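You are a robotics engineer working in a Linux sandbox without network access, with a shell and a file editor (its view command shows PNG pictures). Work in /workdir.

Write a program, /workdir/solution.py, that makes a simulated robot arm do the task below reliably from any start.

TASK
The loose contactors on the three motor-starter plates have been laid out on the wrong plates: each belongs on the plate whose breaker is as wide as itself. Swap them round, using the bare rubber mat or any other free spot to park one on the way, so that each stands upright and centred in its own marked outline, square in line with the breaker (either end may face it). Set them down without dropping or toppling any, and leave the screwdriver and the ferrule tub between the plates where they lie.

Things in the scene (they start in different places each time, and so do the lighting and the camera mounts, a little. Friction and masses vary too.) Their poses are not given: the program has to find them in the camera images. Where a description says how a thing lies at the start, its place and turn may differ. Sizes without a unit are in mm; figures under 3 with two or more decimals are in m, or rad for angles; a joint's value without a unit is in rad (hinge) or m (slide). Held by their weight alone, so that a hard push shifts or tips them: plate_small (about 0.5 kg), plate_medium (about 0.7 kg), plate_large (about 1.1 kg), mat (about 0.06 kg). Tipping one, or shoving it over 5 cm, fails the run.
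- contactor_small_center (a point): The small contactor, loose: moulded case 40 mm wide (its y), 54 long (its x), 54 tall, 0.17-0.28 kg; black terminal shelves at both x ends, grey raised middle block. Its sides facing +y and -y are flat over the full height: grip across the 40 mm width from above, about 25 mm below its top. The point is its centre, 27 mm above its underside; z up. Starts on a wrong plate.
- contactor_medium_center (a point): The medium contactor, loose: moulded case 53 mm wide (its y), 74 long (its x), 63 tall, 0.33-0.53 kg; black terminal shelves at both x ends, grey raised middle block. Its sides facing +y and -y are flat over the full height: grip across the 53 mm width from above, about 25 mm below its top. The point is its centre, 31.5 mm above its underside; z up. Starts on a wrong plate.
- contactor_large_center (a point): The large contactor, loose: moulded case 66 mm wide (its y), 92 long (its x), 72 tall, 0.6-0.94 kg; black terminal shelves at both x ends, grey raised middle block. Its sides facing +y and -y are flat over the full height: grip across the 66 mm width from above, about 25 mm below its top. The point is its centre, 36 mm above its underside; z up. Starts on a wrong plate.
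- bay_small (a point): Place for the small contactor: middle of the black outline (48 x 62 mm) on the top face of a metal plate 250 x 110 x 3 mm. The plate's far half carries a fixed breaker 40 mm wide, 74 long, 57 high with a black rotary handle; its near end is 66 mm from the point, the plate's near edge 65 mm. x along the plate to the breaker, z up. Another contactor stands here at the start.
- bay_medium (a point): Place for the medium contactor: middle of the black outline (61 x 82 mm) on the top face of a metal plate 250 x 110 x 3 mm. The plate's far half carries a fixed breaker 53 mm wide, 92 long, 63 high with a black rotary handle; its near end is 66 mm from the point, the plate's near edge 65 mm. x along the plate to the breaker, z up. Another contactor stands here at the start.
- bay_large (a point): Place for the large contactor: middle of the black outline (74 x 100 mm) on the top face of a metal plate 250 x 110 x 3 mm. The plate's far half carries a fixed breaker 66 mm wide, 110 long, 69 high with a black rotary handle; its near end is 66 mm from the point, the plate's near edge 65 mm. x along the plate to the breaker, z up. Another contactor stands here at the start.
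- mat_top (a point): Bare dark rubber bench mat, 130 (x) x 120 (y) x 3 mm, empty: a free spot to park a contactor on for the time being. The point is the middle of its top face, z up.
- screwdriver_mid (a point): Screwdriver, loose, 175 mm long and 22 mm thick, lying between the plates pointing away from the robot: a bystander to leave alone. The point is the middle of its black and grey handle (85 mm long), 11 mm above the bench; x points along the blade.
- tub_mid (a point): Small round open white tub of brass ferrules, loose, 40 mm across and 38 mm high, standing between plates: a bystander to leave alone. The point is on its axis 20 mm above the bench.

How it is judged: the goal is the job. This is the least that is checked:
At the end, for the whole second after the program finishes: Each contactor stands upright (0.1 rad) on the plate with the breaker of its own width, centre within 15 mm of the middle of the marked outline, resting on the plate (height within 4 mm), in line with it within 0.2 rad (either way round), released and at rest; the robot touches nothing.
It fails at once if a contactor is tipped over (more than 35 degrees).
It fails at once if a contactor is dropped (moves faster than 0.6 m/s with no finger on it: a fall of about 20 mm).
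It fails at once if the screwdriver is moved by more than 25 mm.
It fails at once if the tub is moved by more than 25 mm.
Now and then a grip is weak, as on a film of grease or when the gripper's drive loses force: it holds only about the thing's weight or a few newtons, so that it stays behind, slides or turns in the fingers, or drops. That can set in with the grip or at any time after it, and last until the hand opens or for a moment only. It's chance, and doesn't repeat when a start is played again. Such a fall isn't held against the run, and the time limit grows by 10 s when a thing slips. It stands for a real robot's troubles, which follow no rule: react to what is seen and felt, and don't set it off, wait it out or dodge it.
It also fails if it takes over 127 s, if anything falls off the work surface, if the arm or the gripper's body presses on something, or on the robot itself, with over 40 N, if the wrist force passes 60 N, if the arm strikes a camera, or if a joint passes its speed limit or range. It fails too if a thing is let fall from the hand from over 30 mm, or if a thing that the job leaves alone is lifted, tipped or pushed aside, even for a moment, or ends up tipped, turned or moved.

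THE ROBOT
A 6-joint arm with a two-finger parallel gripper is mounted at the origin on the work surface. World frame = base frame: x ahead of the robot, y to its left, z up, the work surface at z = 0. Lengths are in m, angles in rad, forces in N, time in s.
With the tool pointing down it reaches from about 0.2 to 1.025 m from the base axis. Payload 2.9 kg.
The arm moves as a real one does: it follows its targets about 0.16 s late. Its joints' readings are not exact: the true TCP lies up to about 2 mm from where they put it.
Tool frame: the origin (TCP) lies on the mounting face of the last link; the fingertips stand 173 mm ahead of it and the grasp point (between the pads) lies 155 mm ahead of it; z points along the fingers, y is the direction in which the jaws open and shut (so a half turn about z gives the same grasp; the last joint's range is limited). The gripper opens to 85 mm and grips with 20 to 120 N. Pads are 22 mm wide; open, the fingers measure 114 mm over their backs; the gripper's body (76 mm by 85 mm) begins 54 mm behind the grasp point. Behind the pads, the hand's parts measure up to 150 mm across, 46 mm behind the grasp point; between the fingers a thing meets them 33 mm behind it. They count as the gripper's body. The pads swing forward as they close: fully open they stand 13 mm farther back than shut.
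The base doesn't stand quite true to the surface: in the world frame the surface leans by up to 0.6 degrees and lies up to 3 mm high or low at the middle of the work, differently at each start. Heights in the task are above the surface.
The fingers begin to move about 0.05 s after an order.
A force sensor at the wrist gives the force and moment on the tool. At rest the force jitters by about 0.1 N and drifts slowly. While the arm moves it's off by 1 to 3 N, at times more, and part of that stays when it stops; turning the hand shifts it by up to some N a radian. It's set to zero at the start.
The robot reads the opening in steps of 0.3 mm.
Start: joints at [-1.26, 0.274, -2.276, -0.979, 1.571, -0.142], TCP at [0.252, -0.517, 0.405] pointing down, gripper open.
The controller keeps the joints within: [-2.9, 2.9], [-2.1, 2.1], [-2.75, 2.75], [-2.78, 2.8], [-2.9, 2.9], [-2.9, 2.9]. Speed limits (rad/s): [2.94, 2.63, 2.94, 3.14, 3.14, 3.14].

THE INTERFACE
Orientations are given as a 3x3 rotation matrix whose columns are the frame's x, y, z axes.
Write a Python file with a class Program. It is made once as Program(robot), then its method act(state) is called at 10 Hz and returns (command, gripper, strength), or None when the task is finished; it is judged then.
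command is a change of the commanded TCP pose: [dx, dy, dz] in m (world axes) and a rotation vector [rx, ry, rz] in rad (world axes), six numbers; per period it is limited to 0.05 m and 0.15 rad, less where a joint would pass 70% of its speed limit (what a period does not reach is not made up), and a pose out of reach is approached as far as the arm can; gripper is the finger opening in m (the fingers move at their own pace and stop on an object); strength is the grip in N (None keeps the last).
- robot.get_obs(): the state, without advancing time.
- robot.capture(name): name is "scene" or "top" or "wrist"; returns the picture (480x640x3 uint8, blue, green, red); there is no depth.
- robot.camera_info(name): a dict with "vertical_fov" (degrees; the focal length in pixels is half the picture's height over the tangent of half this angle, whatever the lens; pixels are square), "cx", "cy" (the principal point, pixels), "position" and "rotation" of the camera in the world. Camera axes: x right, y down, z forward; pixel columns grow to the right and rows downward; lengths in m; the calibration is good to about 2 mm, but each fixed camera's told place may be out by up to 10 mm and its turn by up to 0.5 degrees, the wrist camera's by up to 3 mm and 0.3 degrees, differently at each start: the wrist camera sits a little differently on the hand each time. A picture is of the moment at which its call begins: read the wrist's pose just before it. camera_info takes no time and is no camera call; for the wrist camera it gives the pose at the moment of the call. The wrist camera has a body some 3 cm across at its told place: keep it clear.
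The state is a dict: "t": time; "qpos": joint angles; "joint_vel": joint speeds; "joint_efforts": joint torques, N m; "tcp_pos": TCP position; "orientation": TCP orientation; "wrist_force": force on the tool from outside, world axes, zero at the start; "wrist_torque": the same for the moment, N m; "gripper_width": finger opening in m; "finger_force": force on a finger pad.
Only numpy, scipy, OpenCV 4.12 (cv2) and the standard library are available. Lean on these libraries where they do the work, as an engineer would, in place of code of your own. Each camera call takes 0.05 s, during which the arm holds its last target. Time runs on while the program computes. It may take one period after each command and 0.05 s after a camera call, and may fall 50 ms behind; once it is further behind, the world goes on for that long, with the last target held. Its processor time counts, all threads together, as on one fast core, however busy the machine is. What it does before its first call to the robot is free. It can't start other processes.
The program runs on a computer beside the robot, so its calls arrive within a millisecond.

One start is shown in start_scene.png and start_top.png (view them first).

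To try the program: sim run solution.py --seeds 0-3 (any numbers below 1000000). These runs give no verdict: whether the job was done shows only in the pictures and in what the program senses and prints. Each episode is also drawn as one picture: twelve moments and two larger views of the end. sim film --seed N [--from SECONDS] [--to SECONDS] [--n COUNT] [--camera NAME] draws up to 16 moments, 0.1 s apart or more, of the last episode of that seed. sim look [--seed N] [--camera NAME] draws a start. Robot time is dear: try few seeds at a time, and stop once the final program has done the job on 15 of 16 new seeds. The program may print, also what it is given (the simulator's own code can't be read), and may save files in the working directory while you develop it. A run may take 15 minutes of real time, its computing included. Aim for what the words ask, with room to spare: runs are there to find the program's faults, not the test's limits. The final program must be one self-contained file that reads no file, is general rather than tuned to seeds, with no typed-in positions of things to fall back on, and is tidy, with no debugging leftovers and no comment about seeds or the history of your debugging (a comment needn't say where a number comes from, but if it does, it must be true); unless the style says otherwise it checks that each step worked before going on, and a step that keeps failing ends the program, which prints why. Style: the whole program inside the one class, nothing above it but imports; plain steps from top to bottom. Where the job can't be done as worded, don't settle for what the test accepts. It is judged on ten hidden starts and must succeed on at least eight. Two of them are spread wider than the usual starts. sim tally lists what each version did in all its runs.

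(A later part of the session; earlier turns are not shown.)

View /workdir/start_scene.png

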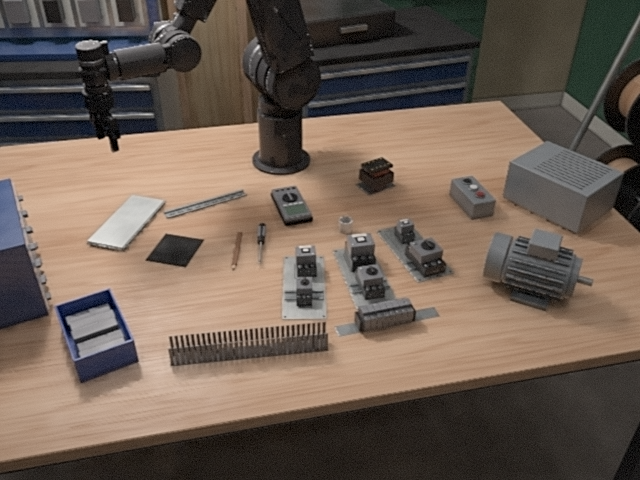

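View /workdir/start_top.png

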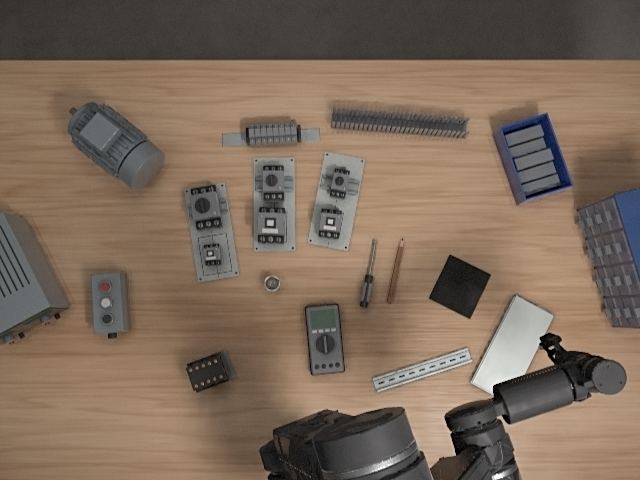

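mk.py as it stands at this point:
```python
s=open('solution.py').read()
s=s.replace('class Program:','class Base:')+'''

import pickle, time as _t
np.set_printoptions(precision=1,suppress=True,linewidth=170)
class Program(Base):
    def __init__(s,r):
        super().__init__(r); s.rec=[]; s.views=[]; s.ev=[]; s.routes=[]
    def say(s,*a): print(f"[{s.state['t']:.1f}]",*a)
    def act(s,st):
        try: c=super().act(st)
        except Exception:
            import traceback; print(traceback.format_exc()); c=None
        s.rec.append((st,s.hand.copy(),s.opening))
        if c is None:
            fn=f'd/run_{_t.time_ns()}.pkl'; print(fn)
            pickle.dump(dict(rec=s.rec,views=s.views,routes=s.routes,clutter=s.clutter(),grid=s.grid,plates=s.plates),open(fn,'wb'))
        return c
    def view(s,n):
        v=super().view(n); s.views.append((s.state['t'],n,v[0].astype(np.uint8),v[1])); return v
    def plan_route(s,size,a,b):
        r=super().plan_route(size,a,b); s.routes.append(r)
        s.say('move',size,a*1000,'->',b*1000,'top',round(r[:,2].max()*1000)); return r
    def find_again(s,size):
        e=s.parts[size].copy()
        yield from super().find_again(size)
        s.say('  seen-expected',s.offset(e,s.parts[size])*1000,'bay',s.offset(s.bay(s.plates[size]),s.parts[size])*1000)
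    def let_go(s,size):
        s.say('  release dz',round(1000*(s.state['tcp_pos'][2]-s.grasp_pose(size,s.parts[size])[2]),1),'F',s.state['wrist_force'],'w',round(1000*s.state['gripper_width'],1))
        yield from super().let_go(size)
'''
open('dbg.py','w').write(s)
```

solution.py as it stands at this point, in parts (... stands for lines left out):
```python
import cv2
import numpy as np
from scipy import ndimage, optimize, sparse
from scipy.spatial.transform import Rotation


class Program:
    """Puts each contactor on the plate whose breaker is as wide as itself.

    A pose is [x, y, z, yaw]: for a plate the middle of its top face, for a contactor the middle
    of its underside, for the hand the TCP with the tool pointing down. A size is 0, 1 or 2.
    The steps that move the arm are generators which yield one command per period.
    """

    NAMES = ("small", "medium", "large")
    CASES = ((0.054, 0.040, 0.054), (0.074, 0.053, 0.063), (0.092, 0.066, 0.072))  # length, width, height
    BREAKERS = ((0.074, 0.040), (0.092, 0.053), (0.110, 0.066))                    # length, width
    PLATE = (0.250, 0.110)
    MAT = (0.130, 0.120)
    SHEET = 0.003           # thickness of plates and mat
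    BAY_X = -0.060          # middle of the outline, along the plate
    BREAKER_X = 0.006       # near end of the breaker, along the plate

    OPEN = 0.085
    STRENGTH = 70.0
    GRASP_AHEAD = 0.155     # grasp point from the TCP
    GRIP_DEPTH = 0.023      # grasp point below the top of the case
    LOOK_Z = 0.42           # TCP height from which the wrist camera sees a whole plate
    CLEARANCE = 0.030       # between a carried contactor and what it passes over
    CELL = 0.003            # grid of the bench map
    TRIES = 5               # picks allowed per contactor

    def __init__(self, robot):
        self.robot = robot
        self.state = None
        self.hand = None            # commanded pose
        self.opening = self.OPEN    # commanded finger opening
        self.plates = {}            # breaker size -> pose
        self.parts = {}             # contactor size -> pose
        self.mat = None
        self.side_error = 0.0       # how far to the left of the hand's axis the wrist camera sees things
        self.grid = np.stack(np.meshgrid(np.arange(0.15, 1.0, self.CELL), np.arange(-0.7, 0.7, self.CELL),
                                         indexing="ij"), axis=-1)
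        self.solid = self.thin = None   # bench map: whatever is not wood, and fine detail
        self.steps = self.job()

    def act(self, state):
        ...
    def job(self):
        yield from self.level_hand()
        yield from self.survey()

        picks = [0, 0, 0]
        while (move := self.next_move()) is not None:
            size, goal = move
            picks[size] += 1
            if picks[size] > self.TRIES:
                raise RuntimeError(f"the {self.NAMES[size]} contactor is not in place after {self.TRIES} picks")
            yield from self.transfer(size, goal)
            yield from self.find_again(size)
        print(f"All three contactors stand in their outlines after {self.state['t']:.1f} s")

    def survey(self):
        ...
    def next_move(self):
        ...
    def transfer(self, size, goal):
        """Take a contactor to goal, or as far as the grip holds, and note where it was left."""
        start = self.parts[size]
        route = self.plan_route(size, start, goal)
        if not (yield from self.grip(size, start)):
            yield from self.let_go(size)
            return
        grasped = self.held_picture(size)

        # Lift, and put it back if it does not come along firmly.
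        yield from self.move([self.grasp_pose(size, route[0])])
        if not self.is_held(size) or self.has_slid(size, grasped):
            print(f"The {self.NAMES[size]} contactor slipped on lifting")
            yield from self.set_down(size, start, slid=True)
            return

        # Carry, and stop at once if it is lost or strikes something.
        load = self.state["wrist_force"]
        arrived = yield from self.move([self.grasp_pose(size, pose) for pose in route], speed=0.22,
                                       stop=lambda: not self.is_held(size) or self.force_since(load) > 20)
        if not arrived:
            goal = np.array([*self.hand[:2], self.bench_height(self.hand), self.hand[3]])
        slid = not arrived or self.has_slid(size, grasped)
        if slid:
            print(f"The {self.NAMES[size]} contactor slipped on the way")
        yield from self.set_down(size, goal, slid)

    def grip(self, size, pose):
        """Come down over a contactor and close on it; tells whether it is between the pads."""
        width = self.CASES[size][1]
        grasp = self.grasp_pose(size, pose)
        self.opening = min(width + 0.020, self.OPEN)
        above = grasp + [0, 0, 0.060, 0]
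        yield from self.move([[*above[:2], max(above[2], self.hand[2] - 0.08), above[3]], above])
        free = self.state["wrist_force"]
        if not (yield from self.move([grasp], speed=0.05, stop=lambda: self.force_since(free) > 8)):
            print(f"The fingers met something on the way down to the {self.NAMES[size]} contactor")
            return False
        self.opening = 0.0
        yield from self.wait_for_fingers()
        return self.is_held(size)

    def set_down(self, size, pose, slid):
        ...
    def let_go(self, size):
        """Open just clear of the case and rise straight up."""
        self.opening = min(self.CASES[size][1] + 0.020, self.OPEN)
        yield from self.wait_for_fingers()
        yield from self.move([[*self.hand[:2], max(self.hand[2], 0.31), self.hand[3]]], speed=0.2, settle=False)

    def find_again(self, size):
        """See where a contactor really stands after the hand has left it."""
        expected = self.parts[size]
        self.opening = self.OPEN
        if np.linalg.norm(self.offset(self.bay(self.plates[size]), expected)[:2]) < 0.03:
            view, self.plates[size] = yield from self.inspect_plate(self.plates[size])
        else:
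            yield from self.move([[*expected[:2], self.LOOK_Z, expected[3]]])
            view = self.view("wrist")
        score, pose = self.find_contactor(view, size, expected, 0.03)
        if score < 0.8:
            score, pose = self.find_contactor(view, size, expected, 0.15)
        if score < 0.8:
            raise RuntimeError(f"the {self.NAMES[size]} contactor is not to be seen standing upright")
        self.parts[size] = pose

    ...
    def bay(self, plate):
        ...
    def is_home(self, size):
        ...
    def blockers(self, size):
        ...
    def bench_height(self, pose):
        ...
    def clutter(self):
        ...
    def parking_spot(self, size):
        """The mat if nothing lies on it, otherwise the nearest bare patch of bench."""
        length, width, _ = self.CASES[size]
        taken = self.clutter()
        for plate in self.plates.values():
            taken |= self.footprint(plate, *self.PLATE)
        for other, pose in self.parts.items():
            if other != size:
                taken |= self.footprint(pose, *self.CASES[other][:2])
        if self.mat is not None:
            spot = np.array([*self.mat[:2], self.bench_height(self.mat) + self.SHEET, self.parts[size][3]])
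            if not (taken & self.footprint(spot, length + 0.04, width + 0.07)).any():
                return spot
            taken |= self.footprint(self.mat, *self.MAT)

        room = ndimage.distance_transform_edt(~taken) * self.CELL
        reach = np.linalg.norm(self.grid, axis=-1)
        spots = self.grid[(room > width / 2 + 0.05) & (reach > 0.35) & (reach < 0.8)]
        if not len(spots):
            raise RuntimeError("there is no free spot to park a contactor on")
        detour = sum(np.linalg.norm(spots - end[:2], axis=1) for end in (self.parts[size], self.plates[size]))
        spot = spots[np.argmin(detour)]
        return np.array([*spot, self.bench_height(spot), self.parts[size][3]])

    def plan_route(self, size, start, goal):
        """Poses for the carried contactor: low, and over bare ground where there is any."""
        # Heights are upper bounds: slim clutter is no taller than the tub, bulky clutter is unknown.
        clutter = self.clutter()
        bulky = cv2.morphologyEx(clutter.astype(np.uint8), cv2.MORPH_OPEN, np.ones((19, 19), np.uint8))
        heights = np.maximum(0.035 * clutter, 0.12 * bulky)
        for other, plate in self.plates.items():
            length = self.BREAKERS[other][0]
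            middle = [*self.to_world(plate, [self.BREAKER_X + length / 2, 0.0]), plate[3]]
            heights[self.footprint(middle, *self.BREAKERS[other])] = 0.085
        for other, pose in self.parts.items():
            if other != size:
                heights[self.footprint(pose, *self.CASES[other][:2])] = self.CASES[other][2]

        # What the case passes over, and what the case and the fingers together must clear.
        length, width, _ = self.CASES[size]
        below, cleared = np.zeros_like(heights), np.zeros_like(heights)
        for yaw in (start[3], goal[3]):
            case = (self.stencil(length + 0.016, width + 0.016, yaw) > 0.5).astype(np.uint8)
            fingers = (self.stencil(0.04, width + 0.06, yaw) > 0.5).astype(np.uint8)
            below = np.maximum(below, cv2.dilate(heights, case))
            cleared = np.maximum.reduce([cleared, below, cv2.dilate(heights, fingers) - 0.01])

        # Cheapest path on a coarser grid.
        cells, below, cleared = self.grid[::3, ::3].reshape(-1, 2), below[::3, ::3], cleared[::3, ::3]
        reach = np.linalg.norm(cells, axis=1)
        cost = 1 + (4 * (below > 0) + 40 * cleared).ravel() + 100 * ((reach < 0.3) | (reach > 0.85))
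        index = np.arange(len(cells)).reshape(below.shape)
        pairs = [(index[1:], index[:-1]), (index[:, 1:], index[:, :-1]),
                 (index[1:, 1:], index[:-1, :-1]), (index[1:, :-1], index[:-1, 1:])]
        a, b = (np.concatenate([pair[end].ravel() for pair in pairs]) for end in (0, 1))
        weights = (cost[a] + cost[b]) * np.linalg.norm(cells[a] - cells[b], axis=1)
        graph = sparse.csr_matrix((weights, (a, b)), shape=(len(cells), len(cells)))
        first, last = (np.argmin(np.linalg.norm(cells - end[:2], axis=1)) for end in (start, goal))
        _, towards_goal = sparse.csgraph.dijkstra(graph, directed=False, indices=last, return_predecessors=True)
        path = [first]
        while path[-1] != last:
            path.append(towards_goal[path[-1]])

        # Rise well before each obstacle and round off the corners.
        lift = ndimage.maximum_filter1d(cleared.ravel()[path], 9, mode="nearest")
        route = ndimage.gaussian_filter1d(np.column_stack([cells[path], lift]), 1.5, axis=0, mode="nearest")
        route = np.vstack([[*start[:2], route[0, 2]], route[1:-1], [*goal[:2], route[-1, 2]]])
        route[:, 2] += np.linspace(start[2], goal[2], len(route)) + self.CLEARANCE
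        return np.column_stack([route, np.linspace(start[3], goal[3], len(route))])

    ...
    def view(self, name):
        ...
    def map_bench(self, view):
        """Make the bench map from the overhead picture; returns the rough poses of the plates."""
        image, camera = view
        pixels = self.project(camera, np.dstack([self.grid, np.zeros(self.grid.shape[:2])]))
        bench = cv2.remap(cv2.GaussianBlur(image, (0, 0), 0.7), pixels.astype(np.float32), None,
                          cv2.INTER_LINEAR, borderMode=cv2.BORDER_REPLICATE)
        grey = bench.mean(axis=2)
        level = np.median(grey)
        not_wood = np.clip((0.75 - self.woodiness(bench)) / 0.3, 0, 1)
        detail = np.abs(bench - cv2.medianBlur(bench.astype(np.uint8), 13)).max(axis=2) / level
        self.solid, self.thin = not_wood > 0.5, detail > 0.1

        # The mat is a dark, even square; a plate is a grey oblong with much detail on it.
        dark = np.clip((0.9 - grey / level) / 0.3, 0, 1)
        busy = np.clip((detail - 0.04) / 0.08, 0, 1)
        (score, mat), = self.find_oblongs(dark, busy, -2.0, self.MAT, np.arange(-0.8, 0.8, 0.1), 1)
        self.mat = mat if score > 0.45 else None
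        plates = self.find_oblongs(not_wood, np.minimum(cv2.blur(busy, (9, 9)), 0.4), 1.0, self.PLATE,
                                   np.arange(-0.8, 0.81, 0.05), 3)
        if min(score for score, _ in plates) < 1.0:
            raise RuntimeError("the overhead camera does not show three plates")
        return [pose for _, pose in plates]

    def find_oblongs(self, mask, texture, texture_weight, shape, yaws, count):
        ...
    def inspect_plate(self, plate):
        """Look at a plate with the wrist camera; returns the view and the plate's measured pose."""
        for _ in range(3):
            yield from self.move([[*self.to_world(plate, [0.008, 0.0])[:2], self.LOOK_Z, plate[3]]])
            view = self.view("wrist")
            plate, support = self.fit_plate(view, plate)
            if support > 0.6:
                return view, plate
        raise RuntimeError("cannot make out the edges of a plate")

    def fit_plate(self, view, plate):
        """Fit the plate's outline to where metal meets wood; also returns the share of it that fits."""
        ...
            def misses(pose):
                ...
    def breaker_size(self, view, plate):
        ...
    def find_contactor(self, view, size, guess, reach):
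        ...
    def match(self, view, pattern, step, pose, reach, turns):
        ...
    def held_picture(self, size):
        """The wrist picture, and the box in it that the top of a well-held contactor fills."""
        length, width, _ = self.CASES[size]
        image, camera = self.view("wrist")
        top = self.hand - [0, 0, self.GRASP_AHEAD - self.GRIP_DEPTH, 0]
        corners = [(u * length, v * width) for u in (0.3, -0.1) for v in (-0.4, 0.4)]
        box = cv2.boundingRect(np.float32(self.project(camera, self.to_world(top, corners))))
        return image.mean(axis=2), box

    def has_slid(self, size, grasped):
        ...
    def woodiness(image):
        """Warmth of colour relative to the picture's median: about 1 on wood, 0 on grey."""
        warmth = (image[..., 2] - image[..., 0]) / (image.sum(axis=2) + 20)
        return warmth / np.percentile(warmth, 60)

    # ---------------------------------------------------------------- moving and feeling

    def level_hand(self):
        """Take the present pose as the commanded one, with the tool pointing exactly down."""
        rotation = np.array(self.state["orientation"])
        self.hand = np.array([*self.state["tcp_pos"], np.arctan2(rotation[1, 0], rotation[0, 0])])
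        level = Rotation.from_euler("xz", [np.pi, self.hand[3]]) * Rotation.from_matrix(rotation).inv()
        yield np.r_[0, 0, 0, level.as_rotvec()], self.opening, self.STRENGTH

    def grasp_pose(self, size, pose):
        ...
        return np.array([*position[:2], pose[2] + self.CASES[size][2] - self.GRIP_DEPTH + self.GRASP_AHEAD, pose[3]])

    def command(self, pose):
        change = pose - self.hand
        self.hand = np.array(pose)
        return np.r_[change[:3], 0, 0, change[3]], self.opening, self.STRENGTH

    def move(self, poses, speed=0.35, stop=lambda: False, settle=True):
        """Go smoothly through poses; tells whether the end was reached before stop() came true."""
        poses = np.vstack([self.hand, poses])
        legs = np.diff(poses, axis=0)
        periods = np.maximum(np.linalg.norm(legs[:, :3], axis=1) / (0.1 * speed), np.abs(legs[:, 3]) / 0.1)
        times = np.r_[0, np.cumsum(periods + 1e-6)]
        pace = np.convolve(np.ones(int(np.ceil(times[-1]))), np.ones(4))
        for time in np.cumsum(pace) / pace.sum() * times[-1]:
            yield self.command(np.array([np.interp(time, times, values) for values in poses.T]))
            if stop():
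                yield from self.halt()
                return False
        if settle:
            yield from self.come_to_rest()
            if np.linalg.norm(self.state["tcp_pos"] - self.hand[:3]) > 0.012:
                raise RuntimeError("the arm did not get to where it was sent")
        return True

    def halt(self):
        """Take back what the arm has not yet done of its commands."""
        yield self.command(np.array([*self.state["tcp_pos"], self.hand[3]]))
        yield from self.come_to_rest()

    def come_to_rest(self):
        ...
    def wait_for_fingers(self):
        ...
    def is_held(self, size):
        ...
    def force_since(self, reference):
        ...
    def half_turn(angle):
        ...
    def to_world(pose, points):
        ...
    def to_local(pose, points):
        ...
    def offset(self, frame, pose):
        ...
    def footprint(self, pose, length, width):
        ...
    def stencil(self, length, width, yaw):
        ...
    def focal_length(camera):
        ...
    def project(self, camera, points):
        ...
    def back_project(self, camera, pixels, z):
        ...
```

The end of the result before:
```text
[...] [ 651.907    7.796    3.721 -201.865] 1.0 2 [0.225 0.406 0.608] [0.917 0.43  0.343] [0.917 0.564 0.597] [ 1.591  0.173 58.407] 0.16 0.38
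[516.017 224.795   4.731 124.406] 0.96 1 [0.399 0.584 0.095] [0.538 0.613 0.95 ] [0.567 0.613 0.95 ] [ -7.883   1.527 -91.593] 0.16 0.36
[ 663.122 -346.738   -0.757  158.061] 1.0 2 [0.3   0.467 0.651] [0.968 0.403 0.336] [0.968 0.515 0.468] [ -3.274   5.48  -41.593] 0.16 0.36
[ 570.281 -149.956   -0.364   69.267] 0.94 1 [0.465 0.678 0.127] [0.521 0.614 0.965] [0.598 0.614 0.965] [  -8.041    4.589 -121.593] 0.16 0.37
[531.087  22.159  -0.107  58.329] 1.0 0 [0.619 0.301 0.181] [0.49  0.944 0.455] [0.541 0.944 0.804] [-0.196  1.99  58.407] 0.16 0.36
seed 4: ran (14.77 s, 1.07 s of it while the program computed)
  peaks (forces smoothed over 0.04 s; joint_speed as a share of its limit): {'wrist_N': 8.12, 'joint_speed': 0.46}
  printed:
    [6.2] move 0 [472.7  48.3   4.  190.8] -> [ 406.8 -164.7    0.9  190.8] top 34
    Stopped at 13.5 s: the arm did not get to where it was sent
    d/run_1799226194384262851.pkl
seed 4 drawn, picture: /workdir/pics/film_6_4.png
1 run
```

```bash
cd /workdir; cat > tr.py <<'E'
import pickle,sys,glob,numpy as np
np.set_printoptions(precision=1,suppress=True,linewidth=190)
f=sys.argv[1] if sys.argv[1]!='l' else sorted(glob.glob('d/run*'))[-1]
D=pickle.load(open(f,'rb'))
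for st,h,o in D['rec']:
    if float(sys.argv[2])<=st['t']<=float(sys.argv[3]):
        print(f"{st['t']:.2f}",h*1000,(st['tcp_pos']-h[:3])*1000,'F',st['wrist_force'],f"w {st['gripper_width']*1000:.1f} ff {st['finger_force']:.1f} jv {abs(st['joint_vel']).max():.3f}")
E
python3 tr.py l 6 14
```

View /workdir/pics/film_6_4.png

```text
6.02 [632.  230.8 420.  100. ] [-1.1 -0.7  1.2] F [ 1.7 -0.5  0.1] w 85.0 ff 0.0 jv 0.014
6.12 [632.  230.8 420.  100. ] [-0.5 -0.6  1.2] F [ 1.7 -0.5 -0.2] w 85.0 ff 0.0 jv 0.012
6.22 [626.6 224.6 417.3 103.1] [5.2 5.7 3.7] F [ 2.  -0.5  0.1] w 85.0 ff 0.0 jv 0.009
6.67 [615.8 212.3 411.9 109.2] [16.3 18.1  8.6] F [ 1.7 -0.8  0.3] w 79.5 ff 0.0 jv 0.001
6.77 [599.6 193.8 403.8 118.4] [31.1 35.8 15.3] F [2.6 0.5 0.6] w 65.8 ff 0.0 jv 0.198
6.87 [578.1 169.1 392.9 130.7] [44.9 52.5 18.5] F [ 2.5  0.6 -0.5] w 60.0 ff 0.0 jv 0.472
6.97 [556.5 144.4 382.1 143. ] [52.8 61.7 20.7] F [3.8 0.1 0.2] w 60.0 ff 0.0 jv 0.650
7.07 [535.  119.7 371.3 155.3] [56.5 65.3 22.9] F [ 1.5 -1.1  0.5] w 60.0 ff 0.0 jv 0.787
7.17 [513.4  95.1 360.5 167.6] [57.3 65.8 23.6] F [ 2.  -0.7 -0.1] w 60.0 ff 0.0 jv 0.822
7.27 [491.9  70.4 349.7 179.9] [57.4 65.7 23.8] F [2.  0.3 0.8] w 60.0 ff 0.0 jv 0.801
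7.37 [472.7  48.3 336.3 190.8] [55.3 62.8 26.7] F [ 2.1 -0.8 -0.2] w 60.0 ff 0.0 jv 0.777
7.47 [472.7  48.3 301.8 190.8] [33.9 38.  52.1] F [2.1 0.3 0.5] w 60.0 ff 0.0 jv 0.864
7.57 [472.7  48.3 275.9 190.8] [14.5 16.2 69.9] F [ 0.7 -2.2  2. ] w 60.0 ff 0.0 jv 1.181
7.67 [472.7  48.3 258.7 190.8] [ 5.   5.5 67.8] F [1.8 0.1 1.8] w 60.0 ff 0.0 jv 1.345
7.77 [472.7  48.3 250.  190.8] [ 2.9  2.5 46.1] F [ 2.3 -1.9  0.5] w 60.0 ff 0.0 jv 1.168
7.87 [472.7  48.3 250.  190.8] [ 1.9  1.9 19.8] F [ 3.1  0.  -0.2] w 60.0 ff 0.0 jv 0.832
7.97 [472.7  48.3 250.  190.8] [1.1 1.9 4.2] F [ 2.   0.1 -1.1] w 60.0 ff 0.0 jv 0.415
8.07 [472.7  48.3 250.  190.8] [ 0.9  1.9 -0.8] F [ 1.7 -0.5 -1. ] w 60.0 ff 0.0 jv 0.155
8.17 [472.7  48.3 250.  190.8] [0.8 1.4 0.7] F [ 2.1 -0.7  0.2] w 60.0 ff 0.0 jv 0.058
8.27 [472.7  48.3 250.  190.8] [0.4 0.7 1.3] F [ 2.  -0.   0.1] w 60.0 ff 0.0 jv 0.021
8.37 [472.7  48.3 250.  190.8] [0.3 0.3 1.6] F [ 1.9 -0.1 -0. ] w 60.0 ff 0.0 jv 0.010
8.47 [472.7  48.3 248.9 190.8] [ 0.4 -0.   2.9] F [1.7 0.  0. ] w 60.0 ff 0.0 jv 0.005
8.57 [472.7  48.3 246.6 190.8] [ 0.4 -0.1  5.3] F [ 1.7 -0.2 -0.3] w 60.0 ff 0.0 jv 0.017
8.67 [472.7  48.3 243.1 190.8] [ 0.4 -0.2  8.6] F [ 2.2 -0.4  0.2] w 60.0 ff 0.0 jv 0.053
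8.77 [472.7  48.3 238.5 190.8] [ 0.2 -0.2 11.1] F [ 2.2 -0.2  0.1] w 60.0 ff 0.0 jv 0.113
8.87 [472.7  48.3 233.9 190.8] [-0.2 -0.1 12. ] F [ 1.9 -0.4  0.3] w 60.0 ff 0.0 jv 0.162
8.97 [472.7  48.3 229.3 190.8] [-0.8 -0.1 11.9] F [ 2.8 -0.2  0. ] w 60.0 ff 0.0 jv 0.194
9.07 [472.7  48.3 224.7 190.8] [-1.5 -0.1 11.3] F [ 1.9 -0.3  0.4] w 60.0 ff 0.0 jv 0.200
9.17 [472.7  48.3 220.  190.8] [-2.2 -0.  11. ] F [ 1.3 -0.5  0.9] w 60.0 ff 0.0 jv 0.192
9.27 [472.7  48.3 215.4 190.8] [-1.5 -0.1 11.3] F [ 2.3 -0.9  0. ] w 60.0 ff 0.0 jv 0.187
9.37 [472.7  48.3 210.8 190.8] [-0.6 -0.1 11.8] F [ 2.1 -0.3  0.4] w 60.0 ff 0.0 jv 0.187
9.47 [472.7  48.3 206.2 190.8] [-0.2 -0.2 12. ] F [ 2.3 -0.4  0.3] w 60.0 ff 0.0 jv 0.187
9.57 [472.7  48.3 201.6 190.8] [-0.2 -0.2 12. ] F [ 1.8 -0.8  0.6] w 60.0 ff 0.0 jv 0.188
9.67 [472.7  48.3 197.  190.8] [-0.1 -0.2 12.1] F [ 2.3 -0.3  0.6] w 60.0 ff 0.0 jv 0.184
9.77 [472.7  48.3 193.5 190.8] [ 0.  -0.2 10.9] F [ 1.8 -0.4  0.5] w 60.0 ff 0.0 jv 0.182
9.87 [472.7  48.3 191.2 190.8] [ 0.  -0.2  8.7] F [ 1.5 -0.8  0.4] w 60.0 ff 0.0 jv 0.171
9.97 [472.7  48.3 190.  190.8] [-0.  -0.2  5.7] F [ 1.9 -1.1  0.1] w 60.0 ff 0.0 jv 0.137
10.07 [472.7  48.3 190.  190.8] [-0.  -0.2  2.7] F [ 1.6 -0.5 -0.2] w 60.0 ff 0.0 jv 0.089
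10.17 [472.7  48.3 190.  190.8] [-0.  -0.2  1. ] F [ 1.8 -0.5  0.3] w 60.0 ff 0.0 jv 0.041
10.27 [472.7  48.3 190.  190.8] [ 0.  -0.2  0.6] F [ 1.7 -0.3  0.1] w 60.0 ff 0.0 jv 0.013
10.37 [472.7  48.3 190.  190.8] [ 0.1 -0.2  0.7] F [ 1.7 -0.4  0.2] w 60.0 ff 0.0 jv 0.004
10.47 [472.7  48.3 190.  190.8] [ 0.1 -0.2  0.8] F [ 1.6 -0.5  0.2] w 54.2 ff 0.0 jv 0.001
10.57 [472.7  48.3 190.  190.8] [ 0.1 -0.2  0.9] F [ -3.  -10.1  24.1] w 39.4 ff 36.6 jv 0.073
10.67 [472.7  48.3 190.  190.8] [ 0.2 -0.2  1. ] F [ 1.9 -0.5 -0.9] w 39.4 ff 70.4 jv 0.001
10.77 [472.7  48.3 197.5 190.8] [ 0.2 -0.2 -6.5] F [ 1.8 -0.5 -0.9] w 39.4 ff 70.4 jv 0.001
10.92 [472.7  48.3 205.  190.8] [  0.2  -0.2 -14. ] F [ 1.9 -0.3 -0.9] w 39.4 ff 70.4 jv 0.001
11.02 [472.7  48.3 212.5 190.8] [  0.4  -0.2 -21.3] F [ 1.5 -0.2 -2.8] w 39.4 ff 70.5 jv 0.231
11.12 [472.7  48.3 220.  190.8] [  1.6  -0.3 -23.2] F [ 1.5 -0.6 -2.7] w 39.4 ff 70.5 jv 0.325
11.22 [472.7  48.3 220.  190.8] [  1.5  -0.3 -12.9] F [ 1.5 -0.2 -2.3] w 39.4 ff 70.5 jv 0.369
11.32 [472.7  48.3 220.  190.8] [ 0.9 -0.2 -3.3] F [ 1.3 -0.4 -2.6] w 39.4 ff 70.5 jv 0.280
11.42 [472.7  48.3 220.  190.8] [ 0.9 -0.2  2. ] F [ 1.8 -0.3 -1.9] w 39.4 ff 70.5 jv 0.076
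11.52 [472.7  48.3 220.  190.8] [ 0.7 -0.2  1.9] F [ 2.  -0.2 -2.9] w 39.4 ff 70.5 jv 0.028
11.62 [469.4  44.1 220.  190.8] [3.9 4.  1.6] F [ 1.8 -0.4 -2.7] w 39.4 ff 70.5 jv 0.006
11.77 [462.9  35.7 219.9 190.8] [10.  12.3  1.4] F [ 2.4 -0.1 -2.7] w 39.4 ff 70.5 jv 0.039
11.87 [451.9  24.1 219.7 190.8] [19.  21.4  1.8] F [ 1.8 -0.1 -2.8] w 39.4 ff 70.5 jv 0.184
11.97 [437.6   8.4 219.5 190.8] [28.8 30.8  3.7] F [ 2.7  0.2 -1.3] w 39.4 ff 70.5 jv 0.358
12.07 [425.   -8.8 219.2 190.8] [32.6 38.   3.5] F [ 2.4  0.4 -2.9] w 39.4 ff 70.5 jv 0.544
12.17 [414.5 -27.2 219.  190.8] [31.2 43.1  3.1] F [ 1.7  0.  -1.6] w 39.4 ff 70.5 jv 0.650
12.27 [410.2 -48.  218.6 190.8] [23.3 48.   1.4] F [ 1.5  0.7 -2.5] w 39.4 ff 70.5 jv 0.465
12.37 [409.8 -69.2 218.3 190.8] [16.5 51.6 -1.5] F [ 1.9 -1.  -2.2] w 39.4 ff 70.5 jv 0.458
12.47 [409.8 -90.5 218.  190.8] [14.6 53.  -2.5] F [ 1.8 -0.5 -2.1] w 39.4 ff 70.7 jv 0.481
12.57 [ 409.8 -111.8  217.7  190.8] [12.3 53.8 -2.4] F [ 1.7 -0.3 -2.7] w 39.4 ff 70.7 jv 0.481
12.67 [ 409.8 -133.1  217.4  190.8] [ 9.2 55.1 -4.5] F [ 1.9  0.4 -2.6] w 39.4 ff 70.7 jv 0.469
12.77 [ 409.8 -149.1  217.1  190.8] [ 8.4 50.3 -6.1] F [ 1.8  0.3 -2.6] w 39.4 ff 70.7 jv 0.455
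12.87 [ 408.  -159.5  217.   190.8] [10.6 39.9 -6.2] F [ 2.1  0.2 -2.7] w 39.4 ff 70.7 jv 0.414
12.97 [ 406.8 -164.7  216.9  190.8] [11.8 26.8 -5.8] F [ 2.  -0.8 -2. ] w 39.4 ff 70.7 jv 0.328
13.07 [ 406.8 -164.7  216.9  190.8] [11.2 13.2 -5.4] F [ 1.8 -0.5 -2.3] w 39.4 ff 70.7 jv 0.226
13.17 [ 406.8 -164.7  216.9  190.8] [11.   4.6 -4.8] F [ 2.2 -1.1 -2.8] w 39.4 ff 70.7 jv 0.115
13.27 [ 406.8 -164.7  216.9  190.8] [11.5  1.  -4. ] F [ 1.9 -0.4 -2. ] w 39.4 ff 70.7 jv 0.041
13.37 [ 406.8 -164.7  216.9  190.8] [11.9  0.3 -3.5] F [ 1.8  0.  -2.3] w 39.4 ff 70.7 jv 0.013
13.47 [ 406.8 -164.7  216.9  190.8] [12.2  0.1 -3.3] F [ 1.9 -0.3 -2.4] w 39.4 ff 70.7 jv 0.008
```

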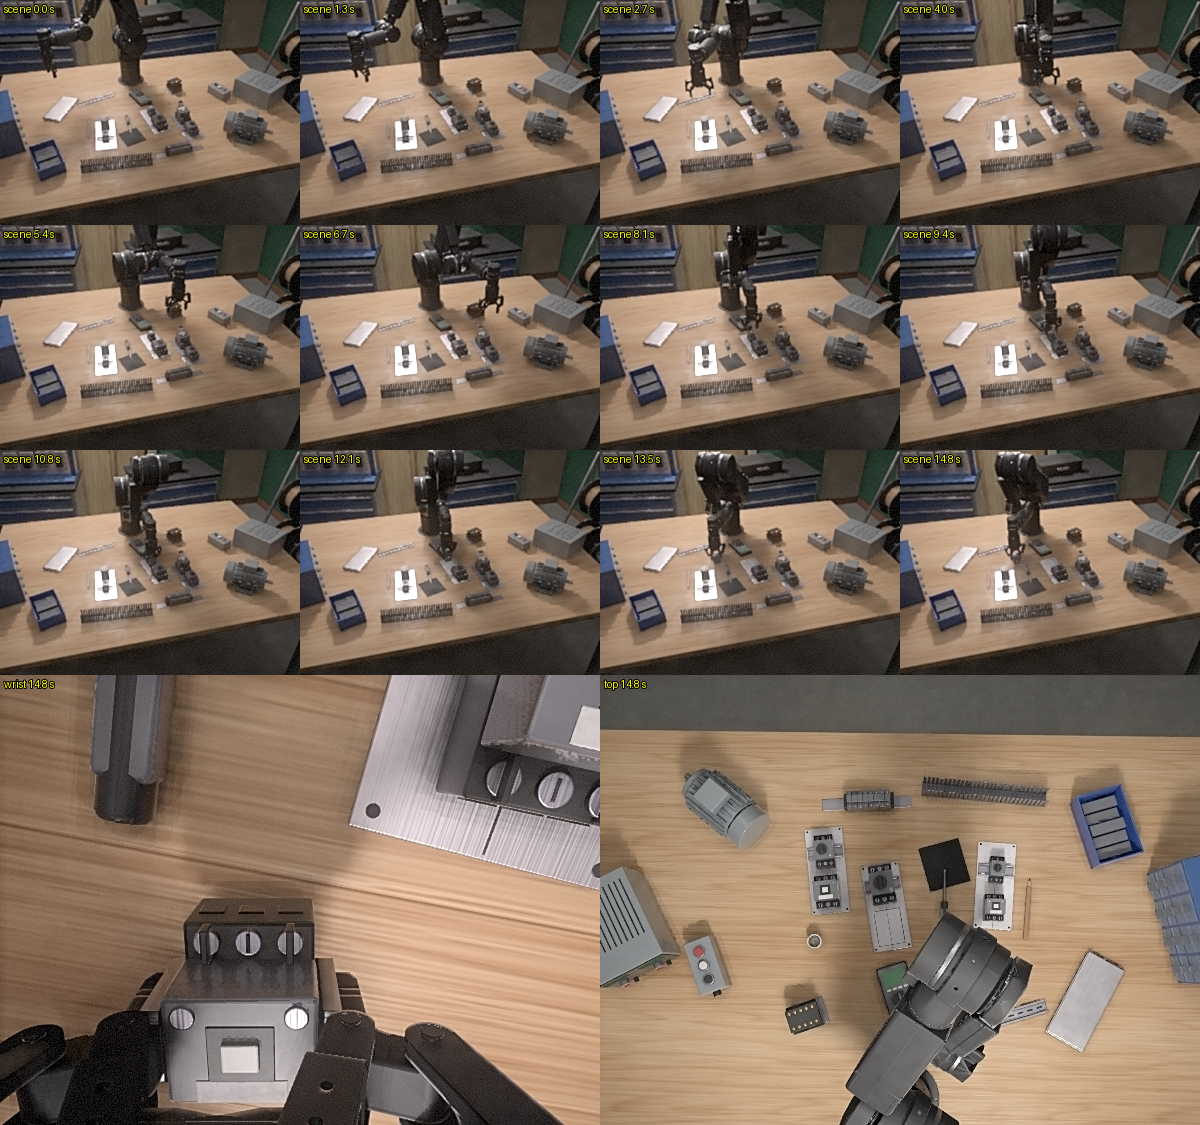

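```bash
cd /workdir; cat > fk.py <<'E'
import pickle,glob,numpy as np
from scipy.optimize import least_squares
np.set_printoptions(precision=3,suppress=True,linewidth=190)
D=pickle.load(open(sorted(glob.glob('d/run*'))[0],'rb'))
S=[r[0] for r in D['rec']]
for s in S[-26::2]: print(round(s['t'],2),s['qpos'],s['tcp_pos'],np.hypot(*s['tcp_pos'][:2]).round(3),s['orientation'][:,2])
Q=np.array([s['qpos'] for s in S]);P=np.array([s['tcp_pos'] for s in S])
r=P[:,0]*np.cos(Q[:,0])+P[:,1]*np.sin(Q[:,0]); t=-P[:,0]*np.sin(Q[:,0])+P[:,1]*np.cos(Q[:,0])
print('lateral',t.min(),t.max())
for sg in (1,-1):
  a=Q[:,1];b=a+sg*Q[:,2]
  A=np.c_[np.ones(len(a)),np.sin(a),np.cos(a),np.sin(b),np.cos(b)]
  for y in (r,P[:,2]):
    c=np.linalg.lstsq(A,y,rcond=None)[0];print(sg,c,np.abs(A@c-y).max())
E
python3 fk.py
```

```text
10.92 [-0.071  0.978 -2.592 -2.002  1.571 -0.262] [0.473 0.048 0.191] 0.475 [ 0.003 -0.    -1.   ]
11.12 [-0.071  0.948 -2.594 -1.969  1.571 -0.262] [0.474 0.048 0.197] 0.477 [-0.003  0.    -1.   ]
11.32 [-0.071  0.878 -2.61  -1.922  1.571 -0.262] [0.474 0.048 0.217] 0.476 [ 0.005 -0.    -1.   ]
11.52 [-0.071  0.859 -2.613 -1.907  1.571 -0.262] [0.473 0.048 0.222] 0.476 [ 0.006 -0.    -1.   ]
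11.77 [-0.071  0.859 -2.614 -1.905  1.571 -0.262] [0.473 0.048 0.221] 0.475 [ 0.003 -0.    -1.   ]
11.97 [-0.091  0.866 -2.635 -1.938  1.571 -0.284] [0.466 0.039 0.223] 0.468 [ 0.007 -0.001 -1.   ]
12.17 [-0.148  0.913 -2.695 -2.044  1.571 -0.341] [0.446 0.016 0.222] 0.446 [ 0.006 -0.001 -1.   ]
12.37 [-0.234  0.97  -2.746 -2.135  1.571 -0.425] [ 0.426 -0.018  0.217] 0.427 [-0.009  0.002 -1.   ]
12.57 [-0.329  0.981 -2.746 -2.148  1.571 -0.52 ] [ 0.422 -0.058  0.215] 0.426 [-0.008  0.003 -1.   ]
12.77 [-0.423  0.973 -2.733 -2.114  1.571 -0.613] [ 0.418 -0.099  0.211] 0.43 [-0.019  0.009 -1.   ]
12.97 [-0.504  0.947 -2.702 -2.063  1.571 -0.693] [ 0.419 -0.138  0.211] 0.441 [-0.014  0.008 -1.   ]
13.17 [-0.549  0.933 -2.685 -2.036  1.571 -0.738] [ 0.418 -0.16   0.212] 0.447 [-0.009  0.006 -1.   ]
13.37 [-0.556  0.928 -2.679 -2.03   1.571 -0.747] [ 0.419 -0.164  0.213] 0.45 [-0.005  0.003 -1.   ]
lateral 0.08151444855572856 0.08152128394290259
1 [ 0.269 -0.13   0.38  -0.108  0.31 ] 0.0035368858735362885
1 [ 0.194 -0.404  0.078 -0.304  0.057] 0.026958083492304885
-1 [ 0.239  0.459 -0.003  0.369 -0.004] 0.000833274827898911
-1 [0.26  0.002 0.445 0.009 0.348] 0.003950115146426569
```

```bash
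cd /workdir; for s in $(seq 46 105); do p=$(sim look --seed $s --camera top | cut -d' ' -f2); cp $p tops/$s.png; done; cat > off2.py <<'E'
import numpy as np,cv2,glob,pickle,time
from solution import Program
np.set_printoptions(precision=3,suppress=True,linewidth=170)
cam=pickle.load(open(glob.glob('d/start*')[0],'rb'))['top'][1]
R=[];M=[]
for f in sorted(glob.glob('tops/*')):
    p=Program(None)
    try: pl=p.map_bench((cv2.imread(f).astype(np.float32),cam))
    except RuntimeError as e: print(f,e); continue
    for x in pl:
        b=p.bay(x);R.append((int(f[5:-4]),np.hypot(*b[:2]),*b[:2],b[3]))
    if p.mat is None: print(f,'no mat')
    else: M.append((int(f[5:-4]),np.hypot(*p.mat[:2]),*p.mat[:2]))
R=np.array(R);M=np.array(M)
print(R[np.argsort(R[:,1])][:12]);print(R.min(0),R.max(0));print(M[np.argsort(M[:,1])][:6],M.min(0),M.max(0))
E
python3 off2.py
```

```text
tops/62.png no mat
[[ 19.      0.433   0.43   -0.046  -0.2  ]
 [101.      0.447   0.408   0.182   0.1  ]
 [102.      0.451   0.447  -0.058  -0.05 ]
 [ 39.      0.451   0.438   0.107  -0.1  ]
 [104.      0.453   0.451   0.041  -0.15 ]
 [ 72.      0.457   0.36    0.281  -0.1  ]
 [ 74.      0.457   0.448   0.092   0.15 ]
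 [ 16.      0.457   0.45   -0.079   0.1  ]
 [ 50.      0.459   0.367   0.275   0.2  ]
 [  1.      0.459   0.459   0.005   0.05 ]
 [ 75.      0.46    0.385   0.251   0.2  ]
 [ 53.      0.461   0.459   0.038  -0.05 ]]
[ 1.     0.433  0.328 -0.448 -0.25 ] [105.      0.721   0.666   0.473   0.2  ]
[[ 92.      0.462   0.456   0.074]
 [ 79.      0.473   0.423   0.212]
 [105.      0.475   0.474   0.035]
 [ 77.      0.478   0.369  -0.304]
 [ 65.      0.489   0.486  -0.058]
 [  2.      0.496   0.489  -0.085]] [ 1.     0.462  0.369 -0.454] [105.      0.734   0.723   0.431]
```

```bash
cd /workdir; python3 - <<'E'
s=open('solution.py').read()
def rep(a,b):
    global s
    assert s.count(a)==1,(s.count(a),a)
    s=s.replace(a,b)
rep("""for the hand the TCP with the tool pointing down. A size""","""for the hand the grasp point between the pads. A size""")
rep("""    LOOK_Z = 0.42           # TCP height from which the wrist camera sees a whole plate
""","""    LOOK_Z = 0.265          # hand height from which the wrist camera sees a whole plate
    INNER_REACH = 0.445     # nearer to the base, the elbow meets its limit with the hand low and upright
""")
rep("""        self.opening = self.OPEN    # commanded finger opening
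""","""        self.lean = 0.0             # commanded tilt of the fingers towards the base
        self.opening = self.OPEN    # commanded finger opening
        self.tcp = None             # the TCP position and rotation that the controller is holding
""")
rep("""        yield from self.level_hand()
""","""        self.take_tcp_as_read()
        self.hand = self.hand_as_read()
""")
rep("""        if not (yield from self.grip(size, start)):
""","""        nearest = np.linalg.norm(route[:, :2], axis=1).min()
        yield from self.travel(self.grasp_pose(size, start), lean=np.clip(5 * (self.INNER_REACH - nearest), 0, 0.25))
        if not (yield from self.grip(size, start)):
""")
rep("""        above = grasp + [0, 0, 0.060, 0]
        yield from self.move([[*above[:2], max(above[2], self.hand[2] - 0.08), above[3]], above])
""","""        yield from self.move([grasp + [0, 0, 0.055, 0]], speed=0.25)
""")
rep("""        self.opening = 0.0
        yield from self.wait_for_fingers()
""","""        while self.opening > width - 0.008:
            self.opening -= 0.004
            yield self.command(self.hand)
        self.opening = 0.0
        yield from self.wait_for_fingers()
""")
rep("""max(self.hand[2], 0.31), self.hand[3]]], speed=0.2, settle=False)""","""self.LOOK_Z, self.hand[3]]], speed=0.2)""")
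rep("""            yield from self.move([[*expected[:2], self.LOOK_Z, expected[3]]])
""","""            yield from self.travel(expected)
""")
rep("""            yield from self.move([[*self.to_world(plate, [0.008, 0.0])[:2], self.LOOK_Z, plate[3]]])
""","""            yield from self.travel([*self.to_world(plate, [0.008, 0.0]), plate[3]])
""")
rep("(reach > 0.35) & (reach < 0.8)]","(reach > self.INNER_REACH + 0.02) & (reach < 0.8)]")
rep("100 * ((reach < 0.3) | (reach > 0.85))","100 * ((reach < self.INNER_REACH) | (reach > 0.85))")
rep("""        dark = np.clip((0.9 - grey / level) / 0.3, 0, 1)
""","""        dark = np.clip((0.9 - grey / level) / 0.3, 0, 1) * (np.linalg.norm(self.grid, axis=-1) > 0.35)
""")
rep("mat if score > 0.45","mat if score > 0.35")
rep("top = self.hand - [0, 0, self.GRASP_AHEAD - self.GRIP_DEPTH, 0]","top = self.hand + [0, 0, self.GRIP_DEPTH, 0]")
a=s.index("    def level_hand"); b=s.index("    def move(")
s=s[:a]+'''    def take_tcp_as_read(self):
        self.tcp = np.array(self.state["tcp_pos"]), Rotation.from_matrix(self.state["orientation"])

    def hand_as_read(self):
        axes = np.array(self.state["orientation"])
        return np.array([*(self.state["tcp_pos"] + self.GRASP_AHEAD * axes[:, 2]), np.arctan2(axes[1, 0], axes[0, 0])])

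    def grasp_pose(self, size, pose):
        """Where the hand is when it holds a contactor that has the given pose."""
        depth = self.GRIP_DEPTH - 0.02 * self.lean      # leaning brings the palm nearer to the case
        return np.array([*self.to_world(pose, [0.0, -self.side_error]), pose[3]]) + [0, 0, self.CASES[size][2] - depth, 0]

    def command(self, pose):
        """One period's command, which sends the hand to pose."""
        self.hand = np.array(pose)
        rotation = Rotation.from_euler("xyz", [np.pi, self.lean, pose[3]])
        position = self.hand[:3] - rotation.apply([0, 0, self.GRASP_AHEAD])
        change = np.r_[position - self.tcp[0], (rotation * self.tcp[1].inv()).as_rotvec()]
        self.tcp = position, rotation
        return change, self.opening, self.STRENGTH

    def travel(self, pose, lean=0.0):
        """Swing round the base, at looking height, to above a pose."""
        while abs(lean - self.lean) > 1e-6:
            self.lean += np.clip(lean - self.lean, -0.04, 0.04)
            yield self.command(self.hand)
        ends = [(np.hypot(*end[:2]), np.arctan2(end[1], end[0]), end[3]) for end in (self.hand, pose)]
        radius, bearing, yaw = np.linspace(*ends, 12)[1:].T
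        yield from self.move(np.column_stack([radius * np.cos(bearing), radius * np.sin(bearing),
                                              np.full(len(yaw), self.LOOK_Z), yaw]))

'''+s[b:]
rep("""stop=lambda: False, settle=True):""","""stop=lambda: False):""")
rep("""        if settle:
            yield from self.come_to_rest()
            if np.linalg.norm(self.state["tcp_pos"] - self.hand[:3]) > 0.012:
                raise RuntimeError("the arm did not get to where it was sent")
        return True
""","""        for _ in range(3):
            yield from self.come_to_rest()
            if stop():
                yield from self.halt()
                return False
            if np.linalg.norm(self.hand_as_read()[:3] - self.hand[:3]) < 0.005:
                return True
            self.take_tcp_as_read()     # the controller dropped part of a command: send the rest again
        raise RuntimeError("the arm did not get to where it was sent")
""")
rep("""np.array([*self.state["tcp_pos"], self.hand[3]]))""","""self.hand_as_read())""")
open('solution.py','w').write(s)
m=open('mk.py').read()
m=m.replace("s.state['tcp_pos'][2]","s.hand_as_read()[2]").replace("s.rec.append((st,s.hand.copy(),s.opening))","s.rec.append((st,s.hand.copy(),s.hand_as_read()))")
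open('mk.py','w').write(m)
t=open('tr.py').read().replace("(st['tcp_pos']-h[:3])","(o[:3]-h[:3])")
open('tr.py','w').write(t)
E
python3 mk.py; sim run dbg.py --seeds 4-4;  sim run dbg.py --seeds 19-19
```

```text
seed 4: ran (72.56 s, 1.66 s of it while the program computed)
  peaks (forces smoothed over 0.04 s; joint_speed as a share of its limit): {'wrist_N': 57.19, 'joint_speed': 0.38}
  printed:
    [6.1] move 0 [472.7  48.4   3.9 190.8] -> [ 397.9 -242.7    0.9  190.8] top 68
    The small contactor slipped on the way
    [19.8]   release dz 1.9 F [-8.7  9.1 56.1] w 39.4
    [22.8]   seen-expected [ 0.2 -1.  -1.6] bay [-136.2   -3.2  249.5]
    [22.8] move 2 [564.6 222.8   3.2 121.8] -> [470.6  46.4   3.9 182.4] top 34
    [34.3]   release dz 0.8 F [-10.2  -0.5  48.2] w 65.2
    [37.4]   seen-expected [ 1.4 -0.6 -1.6] bay [ 1.3 -0.6 -1.9]
    [37.4] move 1 [ 528.2 -245.6    4.   -11.9] -> [571.2 221.5   3.2 123.4] top 119
    The medium contactor slipped on the way
    [52.7]   release dz 4.0 F [-0.4 -1.2  5.9] w 52.2
    [55.7]   seen-expected [ 1.  -0.   8.4] bay [ 1.  -0.   8.5]
    [55.7] move 0 [ 398.2 -243.7    0.9  189.2] -> [ 534.4 -248.7    4.   -60.3] top 34
    [67.8]   release dz 0.4 F [-0.5  0.7  7.8] w 39.4
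    Stopped at 71.0 s: the small contactor is not to be seen standing upright
    d/run_1799226451188076354.pkl
seed 4 drawn, picture: /workdir/pics/film_7_4.png
1 run
seed 19: ran (75.13 s, 1.43 s of it while the program computed)
  peaks (forces smoothed over 0.04 s; joint_speed as a share of its limit): {'wrist_N': 58.21, 'joint_speed': 0.45}
  printed:
    [6.3] move 0 [548.3 352.3   4.6 -91.3] -> [655.9 195.8   3.6 -91.3] top 35
    [17.1]   release dz 1.8 F [-5.2 -2.  13.9] w 39.4
    [20.2]   seen-expected [2.6 1.3 8.4] bay [178.6 283.8  99.5]
    [20.2] move 2 [ 468.2 -325.7    0.9    7.4] -> [549.6 347.5   4.6  10.3] top 68
    [37.5]   release dz 1.5 F [-2.8  3.9 13.5] w 65.2
    [40.5]   seen-expected [ 1.4  1.4 -1.6] bay [ 1.3  1.4 -1.6]
    [40.5] move 1 [ 431.4  -50.4    1.5 -173.9] -> [ 471.6 -331.     0.9  -31. ] top 32
    [53.4]   release dz 1.0 F [-4.6  3.3 17.3] w 52.2
    [56.8]   seen-expected [ 1.6 -0.   8.4] bay [1.5 0.  8.6]
    [56.8] move 0 [658.6 196.9   3.6 -82.9] -> [ 431.5  -49.8    1.5 -182.3] top 107
    [70.3]   release dz -0.2 F [-9.2  2.  57.5] w 39.4
    [73.7]   seen-expected [ 0.4  1.  -1.6] bay [ 0.3  1.1 -2.3]
    All three contactors stand in their outlines after 73.7 s
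    d/run_1799226490858744299.pkl
seed 19 drawn, picture: /workdir/pics/film_8_19.png
1 run
```

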